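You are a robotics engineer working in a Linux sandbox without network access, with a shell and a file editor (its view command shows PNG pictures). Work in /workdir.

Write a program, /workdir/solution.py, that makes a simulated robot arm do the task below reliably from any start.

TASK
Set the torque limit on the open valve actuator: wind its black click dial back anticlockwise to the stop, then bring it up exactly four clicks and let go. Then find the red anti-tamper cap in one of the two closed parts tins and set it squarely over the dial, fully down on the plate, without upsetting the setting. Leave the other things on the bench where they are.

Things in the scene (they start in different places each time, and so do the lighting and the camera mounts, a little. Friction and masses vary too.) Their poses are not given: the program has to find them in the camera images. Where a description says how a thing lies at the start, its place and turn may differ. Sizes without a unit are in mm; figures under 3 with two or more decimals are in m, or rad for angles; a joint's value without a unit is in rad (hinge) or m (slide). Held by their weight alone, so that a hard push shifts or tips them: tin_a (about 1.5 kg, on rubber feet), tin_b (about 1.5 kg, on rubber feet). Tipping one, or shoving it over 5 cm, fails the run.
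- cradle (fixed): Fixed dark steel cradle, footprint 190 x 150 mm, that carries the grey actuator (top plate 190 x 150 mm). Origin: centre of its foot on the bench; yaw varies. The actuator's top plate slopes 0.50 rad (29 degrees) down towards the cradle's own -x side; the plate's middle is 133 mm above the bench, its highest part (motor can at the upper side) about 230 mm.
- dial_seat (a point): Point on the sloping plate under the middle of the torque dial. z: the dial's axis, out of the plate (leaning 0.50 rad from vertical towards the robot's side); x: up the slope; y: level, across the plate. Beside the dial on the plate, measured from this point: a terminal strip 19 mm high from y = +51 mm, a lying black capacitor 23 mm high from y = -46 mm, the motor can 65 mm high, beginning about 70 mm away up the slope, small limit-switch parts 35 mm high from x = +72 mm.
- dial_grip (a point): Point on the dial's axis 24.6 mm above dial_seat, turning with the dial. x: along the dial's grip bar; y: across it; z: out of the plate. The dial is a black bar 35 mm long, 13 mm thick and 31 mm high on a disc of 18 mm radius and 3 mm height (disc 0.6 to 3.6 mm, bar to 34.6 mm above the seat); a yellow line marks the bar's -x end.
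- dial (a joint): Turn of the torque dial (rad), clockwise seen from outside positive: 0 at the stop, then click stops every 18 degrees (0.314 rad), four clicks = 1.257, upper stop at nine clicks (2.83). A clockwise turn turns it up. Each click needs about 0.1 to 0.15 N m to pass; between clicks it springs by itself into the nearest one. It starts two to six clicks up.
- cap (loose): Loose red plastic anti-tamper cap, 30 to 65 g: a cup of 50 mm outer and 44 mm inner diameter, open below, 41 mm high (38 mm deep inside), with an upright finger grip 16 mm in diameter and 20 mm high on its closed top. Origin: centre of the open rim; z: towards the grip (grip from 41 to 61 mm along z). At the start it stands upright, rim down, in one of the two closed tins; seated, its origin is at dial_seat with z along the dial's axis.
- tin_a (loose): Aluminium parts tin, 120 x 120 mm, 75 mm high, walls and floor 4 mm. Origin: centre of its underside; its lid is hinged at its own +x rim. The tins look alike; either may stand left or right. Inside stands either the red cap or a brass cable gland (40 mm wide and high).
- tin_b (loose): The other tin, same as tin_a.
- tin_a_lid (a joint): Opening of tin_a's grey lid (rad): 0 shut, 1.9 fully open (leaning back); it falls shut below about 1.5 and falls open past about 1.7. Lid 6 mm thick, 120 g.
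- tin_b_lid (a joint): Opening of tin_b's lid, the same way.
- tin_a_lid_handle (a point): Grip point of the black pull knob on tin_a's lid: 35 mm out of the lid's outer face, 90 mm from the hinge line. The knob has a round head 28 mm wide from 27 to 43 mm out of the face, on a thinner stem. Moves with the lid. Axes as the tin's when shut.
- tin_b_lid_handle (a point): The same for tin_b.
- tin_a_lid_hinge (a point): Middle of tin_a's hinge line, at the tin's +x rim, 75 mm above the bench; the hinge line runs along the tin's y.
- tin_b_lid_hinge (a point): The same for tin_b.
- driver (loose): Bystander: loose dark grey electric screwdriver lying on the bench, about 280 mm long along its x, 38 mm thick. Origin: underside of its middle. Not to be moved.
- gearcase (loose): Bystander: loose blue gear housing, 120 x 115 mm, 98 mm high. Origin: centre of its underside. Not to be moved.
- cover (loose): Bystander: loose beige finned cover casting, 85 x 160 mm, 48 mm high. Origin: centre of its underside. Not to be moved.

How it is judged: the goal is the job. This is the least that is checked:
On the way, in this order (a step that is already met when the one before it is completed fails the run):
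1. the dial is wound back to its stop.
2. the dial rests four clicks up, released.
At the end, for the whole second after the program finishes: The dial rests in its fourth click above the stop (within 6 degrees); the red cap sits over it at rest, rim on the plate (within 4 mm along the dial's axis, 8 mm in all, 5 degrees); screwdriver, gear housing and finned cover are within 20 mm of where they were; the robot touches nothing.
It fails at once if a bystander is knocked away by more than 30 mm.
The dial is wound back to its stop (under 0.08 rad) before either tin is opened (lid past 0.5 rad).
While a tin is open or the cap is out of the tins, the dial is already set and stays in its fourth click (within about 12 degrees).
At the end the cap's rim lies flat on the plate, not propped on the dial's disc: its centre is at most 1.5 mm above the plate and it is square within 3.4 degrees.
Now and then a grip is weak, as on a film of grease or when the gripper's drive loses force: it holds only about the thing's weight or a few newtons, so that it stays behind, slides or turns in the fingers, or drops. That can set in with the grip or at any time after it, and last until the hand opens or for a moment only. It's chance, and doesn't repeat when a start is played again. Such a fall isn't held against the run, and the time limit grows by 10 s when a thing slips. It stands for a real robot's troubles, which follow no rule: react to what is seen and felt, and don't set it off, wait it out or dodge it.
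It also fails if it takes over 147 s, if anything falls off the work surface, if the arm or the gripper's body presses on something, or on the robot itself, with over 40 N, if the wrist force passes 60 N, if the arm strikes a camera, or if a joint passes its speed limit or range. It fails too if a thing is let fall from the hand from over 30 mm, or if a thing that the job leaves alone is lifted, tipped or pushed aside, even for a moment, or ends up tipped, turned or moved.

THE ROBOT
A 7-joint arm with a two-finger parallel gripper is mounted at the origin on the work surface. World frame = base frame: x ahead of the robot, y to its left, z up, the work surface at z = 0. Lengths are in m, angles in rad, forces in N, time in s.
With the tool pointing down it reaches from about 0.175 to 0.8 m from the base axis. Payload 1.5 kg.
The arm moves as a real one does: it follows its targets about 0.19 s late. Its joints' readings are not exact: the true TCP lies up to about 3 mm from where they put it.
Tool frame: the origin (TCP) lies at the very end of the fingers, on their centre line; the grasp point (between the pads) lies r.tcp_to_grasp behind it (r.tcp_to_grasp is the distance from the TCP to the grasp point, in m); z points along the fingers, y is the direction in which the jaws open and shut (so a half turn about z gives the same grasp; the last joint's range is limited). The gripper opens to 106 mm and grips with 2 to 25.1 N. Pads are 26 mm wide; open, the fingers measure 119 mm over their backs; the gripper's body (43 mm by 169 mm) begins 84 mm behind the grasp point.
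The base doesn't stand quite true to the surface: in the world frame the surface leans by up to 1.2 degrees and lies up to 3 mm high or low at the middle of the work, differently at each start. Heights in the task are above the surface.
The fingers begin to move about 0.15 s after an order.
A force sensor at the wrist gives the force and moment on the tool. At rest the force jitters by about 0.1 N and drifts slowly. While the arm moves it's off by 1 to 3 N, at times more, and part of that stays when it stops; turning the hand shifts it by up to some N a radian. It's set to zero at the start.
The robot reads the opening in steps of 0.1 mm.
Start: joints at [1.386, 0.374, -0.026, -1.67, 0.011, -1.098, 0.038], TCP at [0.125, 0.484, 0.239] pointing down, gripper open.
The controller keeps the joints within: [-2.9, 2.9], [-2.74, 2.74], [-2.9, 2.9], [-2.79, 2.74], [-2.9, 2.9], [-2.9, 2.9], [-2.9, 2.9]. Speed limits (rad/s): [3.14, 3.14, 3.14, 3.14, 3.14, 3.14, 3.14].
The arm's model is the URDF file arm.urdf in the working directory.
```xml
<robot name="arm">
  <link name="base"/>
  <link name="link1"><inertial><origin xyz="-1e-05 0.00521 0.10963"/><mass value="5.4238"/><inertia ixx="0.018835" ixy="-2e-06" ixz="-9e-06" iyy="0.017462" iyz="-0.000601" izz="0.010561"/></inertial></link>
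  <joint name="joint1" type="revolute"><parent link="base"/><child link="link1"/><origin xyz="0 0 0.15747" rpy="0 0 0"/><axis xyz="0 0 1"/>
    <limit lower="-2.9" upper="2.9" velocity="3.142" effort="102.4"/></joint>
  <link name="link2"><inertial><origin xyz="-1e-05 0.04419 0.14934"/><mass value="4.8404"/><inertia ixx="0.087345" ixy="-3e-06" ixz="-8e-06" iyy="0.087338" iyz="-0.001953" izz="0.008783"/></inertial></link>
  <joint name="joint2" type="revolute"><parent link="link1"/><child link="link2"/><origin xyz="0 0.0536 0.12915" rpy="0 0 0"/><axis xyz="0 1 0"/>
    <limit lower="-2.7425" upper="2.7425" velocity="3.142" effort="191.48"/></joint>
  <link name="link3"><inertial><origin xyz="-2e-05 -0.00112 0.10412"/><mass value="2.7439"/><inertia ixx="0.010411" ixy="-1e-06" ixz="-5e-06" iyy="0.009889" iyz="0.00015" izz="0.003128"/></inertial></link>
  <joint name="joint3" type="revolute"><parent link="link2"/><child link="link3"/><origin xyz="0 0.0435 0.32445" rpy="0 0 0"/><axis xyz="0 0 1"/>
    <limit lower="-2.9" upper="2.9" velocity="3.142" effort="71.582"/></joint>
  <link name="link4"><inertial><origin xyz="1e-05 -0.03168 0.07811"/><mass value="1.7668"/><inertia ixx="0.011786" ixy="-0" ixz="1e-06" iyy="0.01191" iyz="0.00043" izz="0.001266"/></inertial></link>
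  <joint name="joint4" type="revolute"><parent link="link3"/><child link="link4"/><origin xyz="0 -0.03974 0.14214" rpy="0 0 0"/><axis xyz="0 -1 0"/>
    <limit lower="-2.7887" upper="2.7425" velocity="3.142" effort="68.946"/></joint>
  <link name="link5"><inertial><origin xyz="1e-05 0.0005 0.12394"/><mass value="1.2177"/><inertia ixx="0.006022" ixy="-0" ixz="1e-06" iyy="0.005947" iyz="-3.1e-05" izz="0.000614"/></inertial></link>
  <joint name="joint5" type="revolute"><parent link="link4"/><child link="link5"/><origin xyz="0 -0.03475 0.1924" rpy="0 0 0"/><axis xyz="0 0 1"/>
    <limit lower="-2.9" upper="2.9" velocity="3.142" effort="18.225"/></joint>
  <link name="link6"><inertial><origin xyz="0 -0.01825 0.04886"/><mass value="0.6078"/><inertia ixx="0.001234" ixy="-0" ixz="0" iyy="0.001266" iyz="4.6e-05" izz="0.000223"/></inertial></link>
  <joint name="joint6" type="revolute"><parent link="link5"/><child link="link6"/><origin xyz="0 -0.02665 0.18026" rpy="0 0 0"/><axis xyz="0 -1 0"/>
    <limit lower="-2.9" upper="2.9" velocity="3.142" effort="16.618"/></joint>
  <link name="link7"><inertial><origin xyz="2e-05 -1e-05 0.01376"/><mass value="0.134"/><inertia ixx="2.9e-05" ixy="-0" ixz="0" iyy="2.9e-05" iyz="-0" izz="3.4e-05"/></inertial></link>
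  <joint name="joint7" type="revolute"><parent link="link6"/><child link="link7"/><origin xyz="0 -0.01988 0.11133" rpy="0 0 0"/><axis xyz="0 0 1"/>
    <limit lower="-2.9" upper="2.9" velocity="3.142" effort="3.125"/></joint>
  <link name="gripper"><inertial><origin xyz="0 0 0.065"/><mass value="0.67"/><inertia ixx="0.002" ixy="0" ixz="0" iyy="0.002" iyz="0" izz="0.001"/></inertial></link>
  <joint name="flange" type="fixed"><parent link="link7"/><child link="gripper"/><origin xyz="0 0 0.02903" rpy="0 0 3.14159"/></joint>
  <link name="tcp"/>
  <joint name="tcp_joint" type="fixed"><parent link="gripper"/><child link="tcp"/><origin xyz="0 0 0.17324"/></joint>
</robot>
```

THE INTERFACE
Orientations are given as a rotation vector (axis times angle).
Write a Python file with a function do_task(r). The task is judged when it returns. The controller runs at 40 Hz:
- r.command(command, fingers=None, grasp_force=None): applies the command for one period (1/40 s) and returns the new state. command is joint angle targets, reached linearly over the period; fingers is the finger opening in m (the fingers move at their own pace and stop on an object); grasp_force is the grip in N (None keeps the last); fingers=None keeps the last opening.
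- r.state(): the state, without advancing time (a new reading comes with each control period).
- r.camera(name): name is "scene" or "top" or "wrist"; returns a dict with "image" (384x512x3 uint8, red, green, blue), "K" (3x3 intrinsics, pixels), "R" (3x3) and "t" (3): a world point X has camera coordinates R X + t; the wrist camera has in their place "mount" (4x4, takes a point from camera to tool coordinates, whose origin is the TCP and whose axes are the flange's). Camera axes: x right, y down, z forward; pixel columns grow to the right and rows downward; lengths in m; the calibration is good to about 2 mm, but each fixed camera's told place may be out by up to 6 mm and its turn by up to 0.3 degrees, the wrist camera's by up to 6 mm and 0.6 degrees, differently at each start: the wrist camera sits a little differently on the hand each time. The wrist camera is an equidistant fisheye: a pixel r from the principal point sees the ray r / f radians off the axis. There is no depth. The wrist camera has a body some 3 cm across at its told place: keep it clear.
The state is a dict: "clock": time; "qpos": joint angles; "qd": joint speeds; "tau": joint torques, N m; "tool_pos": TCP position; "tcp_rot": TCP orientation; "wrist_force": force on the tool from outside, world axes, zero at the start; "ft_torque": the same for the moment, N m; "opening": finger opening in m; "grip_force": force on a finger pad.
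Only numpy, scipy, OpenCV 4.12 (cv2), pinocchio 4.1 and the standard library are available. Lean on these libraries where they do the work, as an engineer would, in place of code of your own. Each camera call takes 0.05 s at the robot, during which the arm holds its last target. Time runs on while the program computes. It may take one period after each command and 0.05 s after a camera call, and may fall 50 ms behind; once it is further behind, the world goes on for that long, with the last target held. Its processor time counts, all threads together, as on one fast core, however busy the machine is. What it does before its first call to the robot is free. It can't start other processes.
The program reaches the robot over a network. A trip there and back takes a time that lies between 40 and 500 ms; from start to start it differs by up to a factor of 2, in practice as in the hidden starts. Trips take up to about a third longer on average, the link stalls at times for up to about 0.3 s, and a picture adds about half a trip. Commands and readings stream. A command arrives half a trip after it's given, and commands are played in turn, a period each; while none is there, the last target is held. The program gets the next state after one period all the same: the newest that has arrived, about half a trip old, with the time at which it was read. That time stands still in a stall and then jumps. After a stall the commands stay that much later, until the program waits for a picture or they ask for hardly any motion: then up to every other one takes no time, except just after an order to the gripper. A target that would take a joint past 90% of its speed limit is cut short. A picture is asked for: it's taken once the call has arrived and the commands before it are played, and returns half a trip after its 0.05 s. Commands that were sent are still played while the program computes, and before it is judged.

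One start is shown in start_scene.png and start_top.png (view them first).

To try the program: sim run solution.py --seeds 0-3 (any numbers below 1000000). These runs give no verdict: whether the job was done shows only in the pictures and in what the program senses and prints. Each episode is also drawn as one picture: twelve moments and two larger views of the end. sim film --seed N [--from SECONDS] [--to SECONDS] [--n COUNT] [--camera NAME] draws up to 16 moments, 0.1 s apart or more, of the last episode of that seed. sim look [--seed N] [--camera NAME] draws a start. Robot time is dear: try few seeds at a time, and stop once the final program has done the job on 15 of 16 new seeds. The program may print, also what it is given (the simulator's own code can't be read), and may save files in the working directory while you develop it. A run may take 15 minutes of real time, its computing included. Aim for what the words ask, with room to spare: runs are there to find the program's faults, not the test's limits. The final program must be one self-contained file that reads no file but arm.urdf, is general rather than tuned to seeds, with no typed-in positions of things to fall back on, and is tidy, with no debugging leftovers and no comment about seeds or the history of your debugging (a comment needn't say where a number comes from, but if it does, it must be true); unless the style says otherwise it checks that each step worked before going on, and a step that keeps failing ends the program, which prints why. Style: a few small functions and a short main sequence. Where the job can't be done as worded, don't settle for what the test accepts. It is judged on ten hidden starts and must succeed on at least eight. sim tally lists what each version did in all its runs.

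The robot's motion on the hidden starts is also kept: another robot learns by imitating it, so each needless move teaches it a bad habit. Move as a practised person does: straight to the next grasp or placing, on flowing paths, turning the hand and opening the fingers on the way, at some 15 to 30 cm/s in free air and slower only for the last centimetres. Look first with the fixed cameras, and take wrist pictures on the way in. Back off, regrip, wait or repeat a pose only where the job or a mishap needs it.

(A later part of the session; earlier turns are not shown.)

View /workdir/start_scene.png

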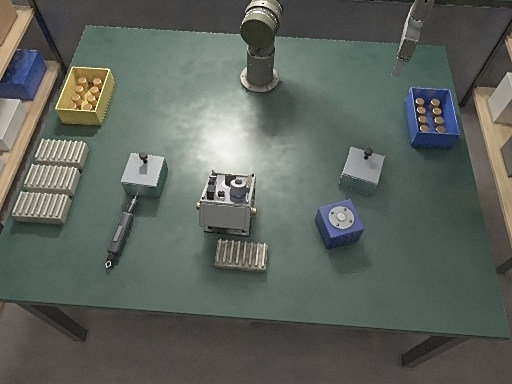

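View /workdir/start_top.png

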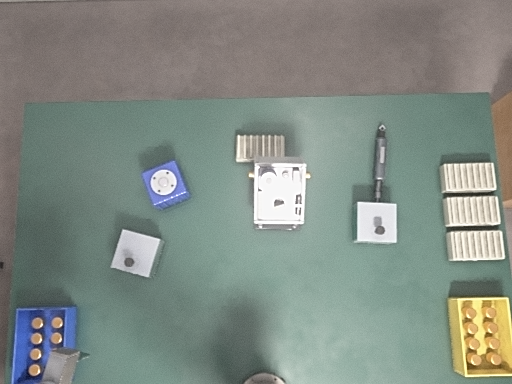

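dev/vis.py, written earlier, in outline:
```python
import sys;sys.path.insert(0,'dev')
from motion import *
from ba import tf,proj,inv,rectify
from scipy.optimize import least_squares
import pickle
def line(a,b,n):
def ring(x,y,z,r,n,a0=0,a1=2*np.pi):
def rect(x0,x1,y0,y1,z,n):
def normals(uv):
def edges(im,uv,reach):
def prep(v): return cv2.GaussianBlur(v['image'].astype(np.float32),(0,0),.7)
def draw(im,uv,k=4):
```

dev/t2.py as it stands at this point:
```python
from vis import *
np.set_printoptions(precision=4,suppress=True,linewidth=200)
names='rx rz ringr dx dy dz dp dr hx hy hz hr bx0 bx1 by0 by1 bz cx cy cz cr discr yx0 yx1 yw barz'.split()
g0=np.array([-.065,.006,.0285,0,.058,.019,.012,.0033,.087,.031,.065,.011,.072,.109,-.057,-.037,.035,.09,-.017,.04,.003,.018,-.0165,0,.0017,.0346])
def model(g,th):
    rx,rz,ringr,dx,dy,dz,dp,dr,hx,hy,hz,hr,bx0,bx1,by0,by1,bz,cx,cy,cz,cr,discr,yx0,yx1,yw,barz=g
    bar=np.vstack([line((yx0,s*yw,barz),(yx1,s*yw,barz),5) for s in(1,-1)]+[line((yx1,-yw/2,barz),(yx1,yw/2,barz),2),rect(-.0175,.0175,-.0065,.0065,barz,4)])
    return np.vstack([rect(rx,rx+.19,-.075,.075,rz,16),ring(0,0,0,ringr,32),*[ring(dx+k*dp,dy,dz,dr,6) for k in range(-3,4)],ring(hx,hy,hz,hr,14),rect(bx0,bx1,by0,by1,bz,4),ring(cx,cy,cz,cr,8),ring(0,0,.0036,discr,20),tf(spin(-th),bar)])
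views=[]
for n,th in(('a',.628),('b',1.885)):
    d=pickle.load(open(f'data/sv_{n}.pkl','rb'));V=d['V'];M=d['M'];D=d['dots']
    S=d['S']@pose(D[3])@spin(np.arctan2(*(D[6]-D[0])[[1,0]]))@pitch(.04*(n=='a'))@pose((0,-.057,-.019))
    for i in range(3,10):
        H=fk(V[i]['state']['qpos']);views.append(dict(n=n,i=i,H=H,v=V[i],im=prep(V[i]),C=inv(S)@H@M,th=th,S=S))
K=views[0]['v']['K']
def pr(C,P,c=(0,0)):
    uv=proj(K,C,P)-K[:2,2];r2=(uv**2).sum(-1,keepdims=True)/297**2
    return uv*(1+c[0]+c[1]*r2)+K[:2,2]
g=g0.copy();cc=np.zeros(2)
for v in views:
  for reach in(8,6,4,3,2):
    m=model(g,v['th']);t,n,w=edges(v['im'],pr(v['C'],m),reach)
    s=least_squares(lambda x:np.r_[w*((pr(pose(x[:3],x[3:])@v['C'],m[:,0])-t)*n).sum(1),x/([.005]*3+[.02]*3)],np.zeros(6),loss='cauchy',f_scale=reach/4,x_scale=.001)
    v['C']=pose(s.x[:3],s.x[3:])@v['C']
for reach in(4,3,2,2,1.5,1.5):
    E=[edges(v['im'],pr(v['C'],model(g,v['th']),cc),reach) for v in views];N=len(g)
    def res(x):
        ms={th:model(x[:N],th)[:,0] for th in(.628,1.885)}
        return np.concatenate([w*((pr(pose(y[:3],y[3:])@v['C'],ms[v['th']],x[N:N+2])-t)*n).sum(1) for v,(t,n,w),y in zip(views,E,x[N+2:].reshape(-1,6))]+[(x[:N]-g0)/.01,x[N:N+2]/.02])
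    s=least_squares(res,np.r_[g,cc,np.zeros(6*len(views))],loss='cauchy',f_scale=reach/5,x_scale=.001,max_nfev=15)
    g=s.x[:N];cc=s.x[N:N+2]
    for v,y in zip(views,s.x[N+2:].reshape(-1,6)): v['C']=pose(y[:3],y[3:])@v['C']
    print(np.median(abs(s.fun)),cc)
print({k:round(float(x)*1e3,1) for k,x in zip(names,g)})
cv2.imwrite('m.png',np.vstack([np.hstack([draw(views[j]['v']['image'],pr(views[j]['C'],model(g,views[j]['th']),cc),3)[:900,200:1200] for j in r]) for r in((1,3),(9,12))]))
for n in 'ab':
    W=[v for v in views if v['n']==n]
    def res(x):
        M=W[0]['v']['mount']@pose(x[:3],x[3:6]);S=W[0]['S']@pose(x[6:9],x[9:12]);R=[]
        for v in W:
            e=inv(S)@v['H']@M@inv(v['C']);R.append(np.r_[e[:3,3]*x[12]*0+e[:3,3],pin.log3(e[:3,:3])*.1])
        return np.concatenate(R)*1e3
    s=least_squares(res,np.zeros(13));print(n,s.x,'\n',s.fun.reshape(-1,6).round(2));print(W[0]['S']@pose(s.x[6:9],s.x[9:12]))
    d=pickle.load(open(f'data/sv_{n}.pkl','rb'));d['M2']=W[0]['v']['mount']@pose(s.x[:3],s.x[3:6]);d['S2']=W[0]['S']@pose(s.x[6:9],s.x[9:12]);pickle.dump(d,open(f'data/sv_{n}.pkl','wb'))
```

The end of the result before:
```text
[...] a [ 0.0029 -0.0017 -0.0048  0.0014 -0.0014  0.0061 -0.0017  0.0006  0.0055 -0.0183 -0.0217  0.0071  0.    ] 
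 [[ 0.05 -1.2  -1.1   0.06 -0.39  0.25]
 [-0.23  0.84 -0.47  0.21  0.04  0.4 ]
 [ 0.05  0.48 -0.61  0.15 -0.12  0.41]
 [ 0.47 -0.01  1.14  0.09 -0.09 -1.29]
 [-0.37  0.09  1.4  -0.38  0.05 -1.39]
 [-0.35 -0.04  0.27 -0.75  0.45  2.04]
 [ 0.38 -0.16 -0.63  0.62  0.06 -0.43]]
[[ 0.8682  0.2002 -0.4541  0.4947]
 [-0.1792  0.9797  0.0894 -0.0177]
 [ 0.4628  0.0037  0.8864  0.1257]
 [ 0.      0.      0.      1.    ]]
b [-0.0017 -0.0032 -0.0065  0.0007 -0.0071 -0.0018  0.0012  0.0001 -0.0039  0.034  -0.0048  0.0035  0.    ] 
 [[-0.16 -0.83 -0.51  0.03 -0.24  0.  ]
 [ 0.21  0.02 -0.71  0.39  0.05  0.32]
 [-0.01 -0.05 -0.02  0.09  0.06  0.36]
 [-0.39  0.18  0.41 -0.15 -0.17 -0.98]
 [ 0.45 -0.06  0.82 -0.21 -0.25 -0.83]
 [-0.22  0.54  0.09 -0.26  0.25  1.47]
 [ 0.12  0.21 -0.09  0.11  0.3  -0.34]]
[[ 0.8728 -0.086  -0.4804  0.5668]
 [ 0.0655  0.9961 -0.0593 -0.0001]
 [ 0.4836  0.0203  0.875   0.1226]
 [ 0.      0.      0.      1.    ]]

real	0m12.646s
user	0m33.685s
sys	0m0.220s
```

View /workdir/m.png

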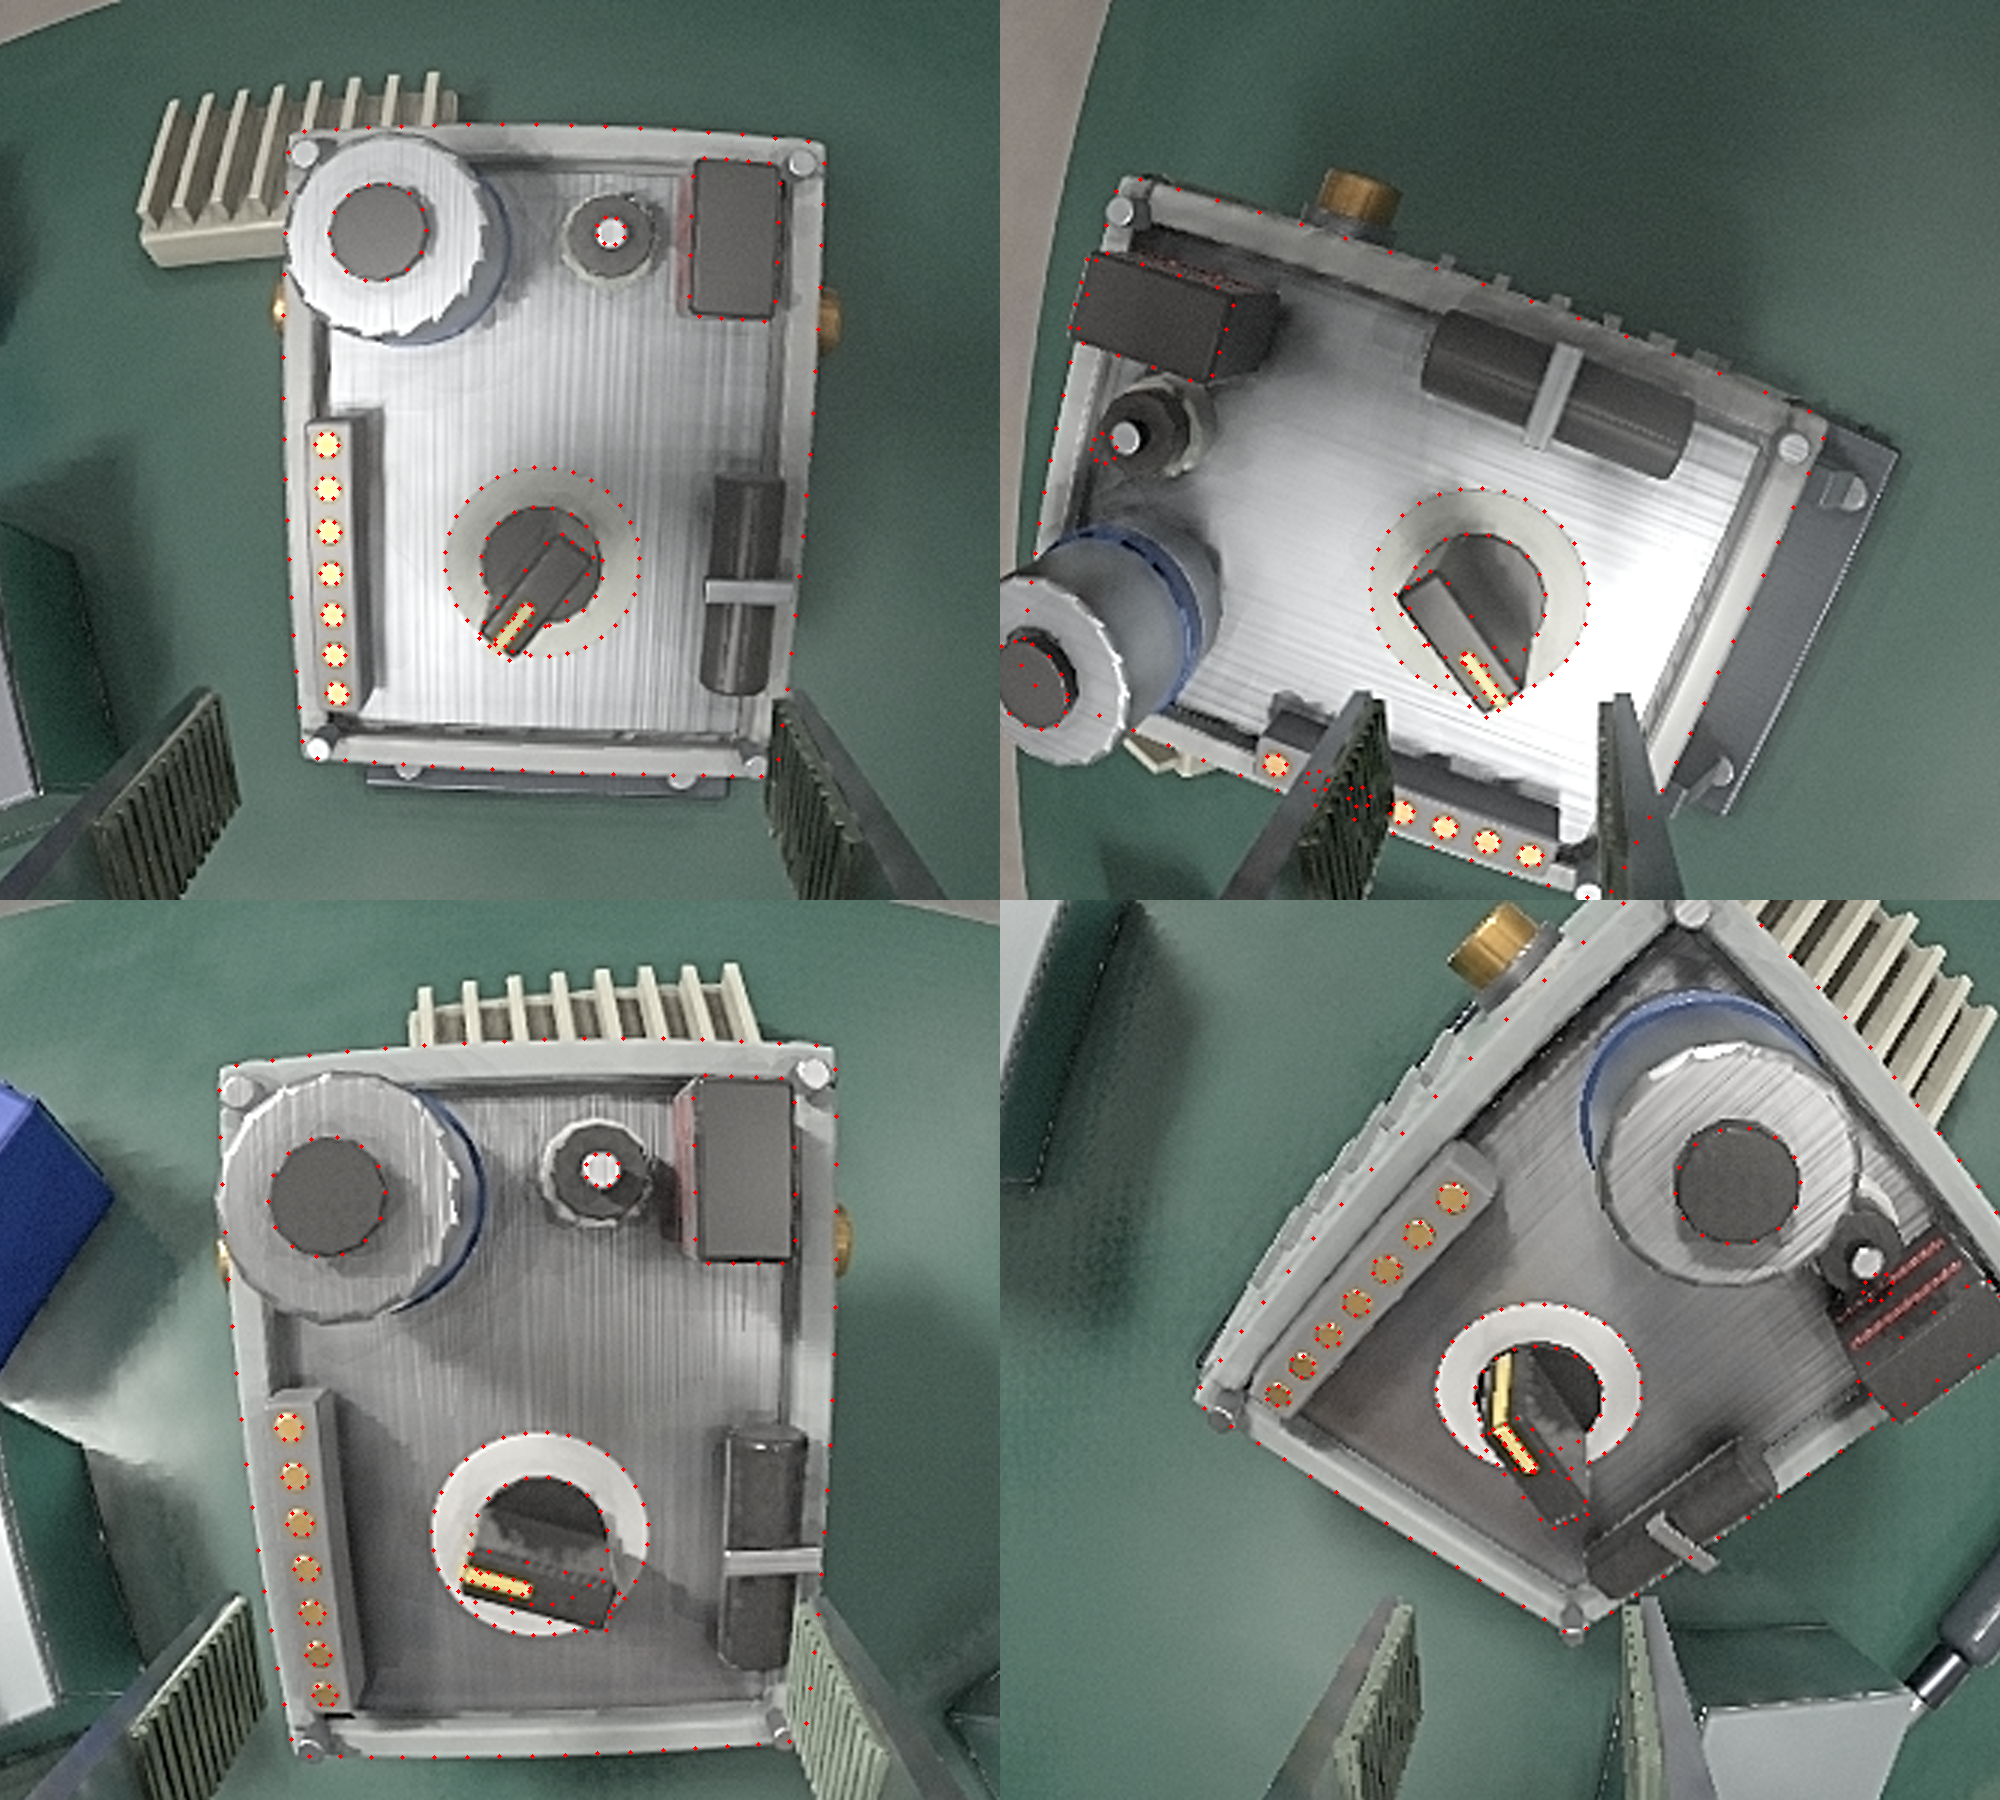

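```bash
cd /workdir; cat > dev/t3.py <<'E'
from vis import *
exec(open('dev/t2.py').read().split("for reach in(4,3,2,2")[0])
def tri(obs):
    s=least_squares(lambda X:np.concatenate([pr(views[j]['C'],X)-(np.array(p)+.5)/3+.5 for j,p in obs]),[.09,0,.03]);print(s.x,s.fun)
tri([(1,(611+200,232)),(3,(126+200,437)),(9,(601+200,269)),(12,(865+200,360))])
tri([(1,(379+200,232)),(3,(25+200,685)),(9,(329+200,296)),(12,(737+200,286))])
E
python3 dev/t3.py; sed -i 's/.087,.031,.065,.011,.072,.109,-.057,-.037,.035,.09,-.017,.04/.088,.033,.067,.011,.072,.112,-.057,-.036,.032,.09,-.017,.03/' dev/t2.py; python3 dev/t2.py
```

```text
[ 0.0916 -0.0173  0.0286] [ 1.0465  0.7761 -0.8317 -0.2995 -0.6804  0.3159 -0.0841 -0.4768]
[0.0875 0.0315 0.0657] [ 1.5546 -0.125   0.003  -0.4551 -1.5886  0.2256 -0.1058  0.0635]
0.2751070176224104 [ 0.0045 -0.0019]
0.24871612712547297 [ 0.0044 -0.0023]
0.23098020713948375 [ 0.0016 -0.0025]
0.23628008100148187 [ 0.0025 -0.0024]
0.2202144176822633 [ 0.0019 -0.0029]
0.22093915347292795 [ 0.0014 -0.0032]
{'rx': -64.8, 'rz': 5.5, 'ringr': 28.5, 'dx': 0.0, 'dy': 58.3, 'dz': 18.2, 'dp': 12.1, 'dr': 3.2, 'hx': 88.0, 'hy': 34.0, 'hz': 63.6, 'hr': 10.6, 'bx0': 72.1, 'bx1': 112.1, 'by0': -57.0, 'by1': -35.4, 'bz': 31.7, 'cx': 92.2, 'cy': -16.1, 'cz': 27.4, 'cr': 3.8, 'discr': 17.7, 'yx0': -16.4, 'yx1': -2.0, 'yw': 1.6, 'barz': 35.0}
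a [ 0.0029 -0.0016 -0.0047  0.0019 -0.0012  0.0063 -0.0017  0.0006  0.0056 -0.0187 -0.0221  0.0068  0.    ] 
 [[ 0.1  -1.22 -1.09  0.11 -0.36  0.28]
 [-0.21  0.85 -0.44  0.21  0.08  0.43]
 [ 0.05  0.49 -0.6   0.12 -0.05  0.41]
 [ 0.46  0.03  1.07  0.02 -0.13 -1.3 ]
 [-0.38  0.08  1.41 -0.34  0.01 -1.36]
 [-0.37 -0.04  0.26 -0.71  0.41  2.01]
 [ 0.36 -0.17 -0.6   0.59  0.05 -0.46]]
[[ 0.8679  0.2006 -0.4543  0.4947]
 [-0.1794  0.9797  0.0899 -0.0176]
 [ 0.4631  0.0035  0.8863  0.1258]
 [ 0.      0.      0.      1.    ]]
b [-0.0019 -0.0033 -0.0065  0.0002 -0.0062 -0.0018  0.0012  0.0001 -0.0037  0.0333 -0.0046  0.0037  0.    ] 
 [[-0.2  -0.86 -0.47  0.11 -0.26 -0.02]
 [ 0.21  0.01 -0.67  0.35  0.02  0.3 ]
 [-0.01 -0.03 -0.05  0.07  0.08  0.36]
 [-0.33  0.14  0.45 -0.15 -0.07 -0.95]
 [ 0.44 -0.04  0.9  -0.25 -0.28 -0.84]
 [-0.22  0.53  0.05 -0.27  0.24  1.48]
 [ 0.11  0.24 -0.2   0.15  0.27 -0.33]]
[[ 0.8729 -0.0858 -0.4803  0.5667]
 [ 0.0657  0.9961 -0.0586 -0.0001]
 [ 0.4834  0.0196  0.8752  0.1228]
 [ 0.      0.      0.      1.    ]]
```

```bash
cd /workdir; cat > dev/t4.py <<'E'
from vis import *
O=[]
for n in 'ab':
    d=pickle.load(open(f'data/sv_{n}.pkl','rb'))
    for i in (0,6):
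        v=d['V'][i];h=v['state']['opening']/2;print(h)
        m=np.vstack([np.vstack([line((-.013,s*h,0),(.013,s*h,0),8),line((-.013,s*h,0),(-.013,s*h,-.033),8),line((.013,s*h,0),(.013,s*h,-.033),8),line((.013,s*(h+.0065),0),(.013,s*(h+.0065),-.06),12)]) for s in(1,-1)]+[line((.0215,-.07,-.0955),(.0215,.07,-.0955),30)])
        O.append(draw(v['image'],proj(v['K'],d['M2'],m),5)[1080:1920,350:2000])
cv2.imwrite('m.png',np.vstack([O[0],O[2],O[3]]))
E
python3 dev/t4.py
```

View /workdir/m.png

```text
0.052959
0.0200025
0.052959
0.0200025
```

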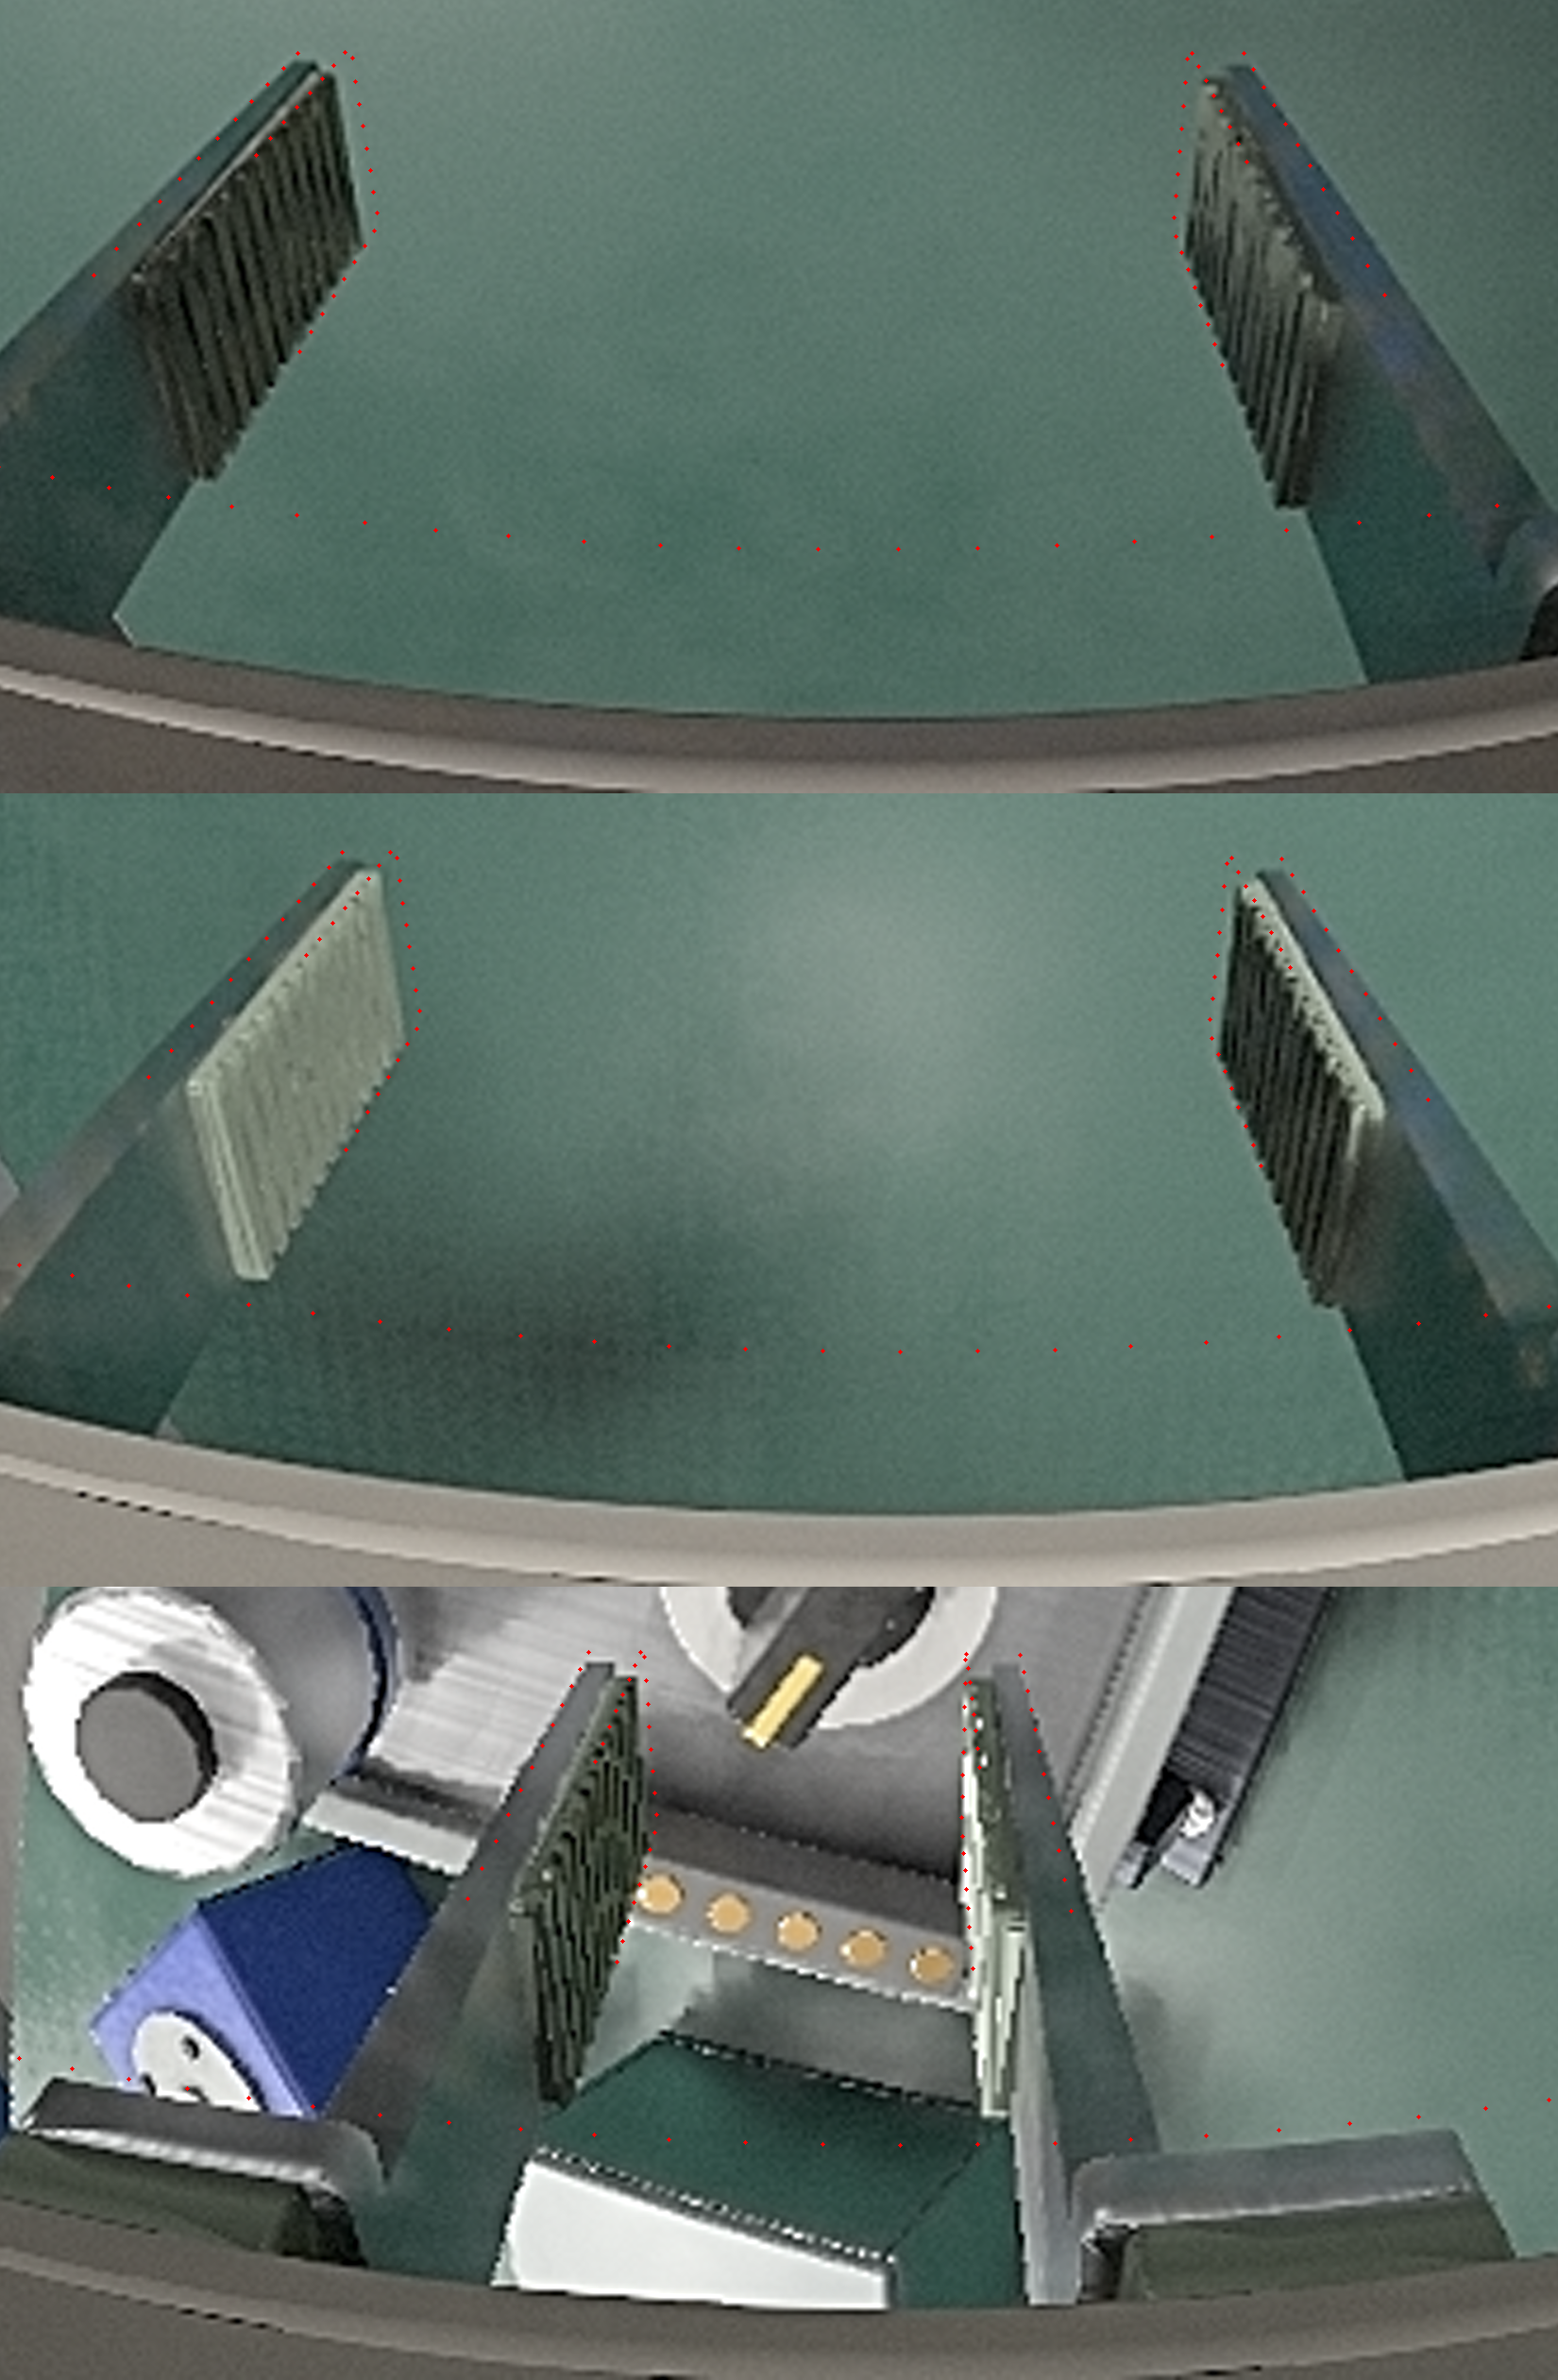

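```bash
cd /workdir; mkdir -p looks; for s in $(seq 100 139); do for c in wrist top; do f=$(sim look --seed $s --camera $c | sed 's/picture: //'); mv $f looks/${c}_$s.png; done; done
cat > dev/t5.py <<'E'
from vis import *
import glob
np.set_printoptions(precision=2,suppress=True,linewidth=200)
names='w z0 hy wb b0 b1 c xb zb ztip'.split()
g0=np.array([.013,-.001,0,.013,.006,.009,.003,.0215,-.108,0])
def model(g,h):
    w,z0,hy,wb,b0,b1,c,xb,zb,zt=g
    return np.vstack([np.vstack([line((-.011,s*(h+hy),z0),(.010,s*(h+hy),z0),10),line((-w,s*(h+hy),-.005),(-w,s*(h+hy),-.048),12),line((wb,s*(h+b0),0),(wb,s*(h+b1),-.06),16),line((-wb,s*(h+c),-.06),(-wb,s*(h+c),-.075),5)]) for s in(1,-1)]+[line((xb,-.025,zb),(xb,.05,zb),24)])
D=[pickle.load(open(f'data/start_{i}.pkl','rb'))['wrist'] for i in range(12)]
K=D[0]['K'];M0=np.mean([d['mount'] for d in D],0);print(M0*1e3,np.std([d['mount'][:3,3] for d in D],0)*1e3)
D+=[dict(image=cv2.imread(f)[...,::-1].copy()) for f in sorted(glob.glob('looks/wrist*'))]
h=.052959;g=g0.copy();X=np.zeros((len(D),6));sig=np.array([.003]*3+[.005]*3)
Mx=lambda x:M0@pose(x[:3],x[3:])
for j,d in enumerate(D):
    d['im']=prep(d);gx=cv2.Sobel(d['im'],-1,1,0)/8;gy=cv2.Sobel(d['im'],-1,0,1)/8;best=-1
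    m=model(g,h)[:-24]
    for x in np.mgrid[-6:7:1.,-6:7:1.,-6:7:2].reshape(3,-1).T*1e-3:
        p,n=normals(proj(K,Mx(np.r_[x,0,0,0]),m));p=np.clip(np.round(p).astype(int),0,[511,383])
        s=np.minimum(np.linalg.norm(gx[p[:,1],p[:,0]]*n[:,:1]+gy[p[:,1],p[:,0]]*n[:,1:],axis=1),10).mean()
        if s>best:best=s;X[j,:3]=x
# body edge: initial value from the mean image row
for reach in(4,3,3,2,2,1.5,1.5):
    E=[edges(d['im'],proj(K,Mx(x),model(g,h)),reach) for d,x in zip(D,X)];N=len(g)
    if reach==4:
        for j,(d,x) in enumerate(zip(D,X)):
            p,n=normals(proj(K,Mx(x),model(g,h))[-24:]);im=d['im'];gr=im[...,1]-im[...,0]
            for k in range(24):
                col=gr[300:384,int(round(p[k,0]))];E[j][0][-24+k]=[p[k,0],300+np.argmin(np.diff(col))+.5];E[j][2][-24+k]=.5
    def res(x):
        m=model(x[:N],h)[:,0];Y=x[N:].reshape(-1,6)
        return np.concatenate([w*((proj(K,Mx(y),m)-t)*n).sum(1) for (t,n,w),y in zip(E,Y)]+[(x[:N]-g0)/.02,(Y/sig).ravel()*.4])
    s=least_squares(res,np.r_[g,X.ravel()],loss='soft_l1',f_scale=.7,x_scale=.001,max_nfev=12)
    g=s.x[:N];X=s.x[N:].reshape(-1,6);print(np.median(abs(s.fun)),g*1e3)
print(X[:14]*1e3,X.mean(0)*1e3,X.std(0)*1e3,np.linalg.norm(X[:,:3],axis=1)*1e3)
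cv2.imwrite('m.png',np.vstack([draw(D[j]['image'],proj(K,Mx(X[j]),model(g,h)),4)[860:1536,200:1700] for j in (1,2,20)]))
E
time python3 dev/t5.py
```

View /workdir/m.png

```text
[[   0.23 -958.15 -286.27   77.27]
 [1000.     -0.2     1.47   13.19]
 [  -1.46 -286.27  958.15 -153.34]
 [   0.      0.      0.   1000.  ]] [0.01 0.   0.01]
0.19274688567048948 [  12.04   -1.47   -0.     12.9     6.01    8.76    2.81   19.96 -102.12   -0.  ]
0.16549898305715272 [  11.62   -3.99   -0.8    12.76    5.12    7.83    2.09   20.92 -104.22   -0.  ]
0.1861960628656986 [  11.61   -3.35   -0.64   12.87    5.28    8.09    2.34   20.77 -103.66   -0.  ]
0.18063124631045724 [  11.57   -3.66   -0.75   12.85    5.19    7.98    2.26   20.91 -103.89    0.  ]
0.19613803028136723 [  11.64   -3.34   -0.65   12.86    5.28    8.08    2.34   20.77 -103.65    0.  ]
0.15606747459753595 [  11.65   -3.48   -0.69   12.85    5.22    8.      2.28   20.58 -103.57   -0.  ]
0.1693705315475691 [  11.63   -3.41   -0.68   12.88    5.25    8.04    2.33   20.43 -103.38   -0.  ]
[[ -4.5   -3.34   1.39   1.21   6.88   5.31]
 [  2.04  -1.88   0.58   4.26   0.39   2.81]
 [ -1.82  -3.9   -1.44   1.18  -7.19  -3.8 ]
 [ -2.17   0.01   2.87   3.08   0.59   3.02]
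 [ -2.07   2.87  -3.92   4.46   1.81   5.33]
 [ -3.13   4.97  -0.66   2.39  -2.85  -3.75]
 [ -3.82  -0.94   4.29   3.54   1.73   2.78]
 [ -0.09   0.6    1.57   8.9   -1.08   3.  ]
 [  0.59  -1.5    1.37   0.35  -4.78  -5.53]
 [ -3.64  -0.97   2.43  -3.85  -4.59   0.33]
 [  1.54  -2.18  -3.23   2.12   2.72   4.19]
 [ -2.12  -3.62  -2.67   1.45 -10.06  -1.39]
 [ -1.1   -3.56   0.07   0.44  -2.35  -5.08]
 [ -1.87  -2.22   1.53   4.28  -2.79   4.21]] [-1.69  0.01 -0.07  0.42 -1.29  0.16] [2.43 2.68 2.38 3.89 3.79 4.3 ] [5.78 2.84 4.54 3.6  5.28 5.91 5.81 1.69 2.12 4.49 4.19 4.98 3.73 3.29 5.64 5.23 3.29 6.75 3.98 3.88 4.38 7.03 5.07 3.59 5.17 5.33 4.19 5.93 4.26 5.54 2.64 5.85 1.32 6.53 4.35 3.22 3.84 4.49 1.59
 2.7  7.12 2.47 6.56 2.13 4.84 4.54 4.38 4.96 3.93 6.59 5.04 3.39]

real	0m37.154s
user	1m17.215s
sys	0m0.630s
```

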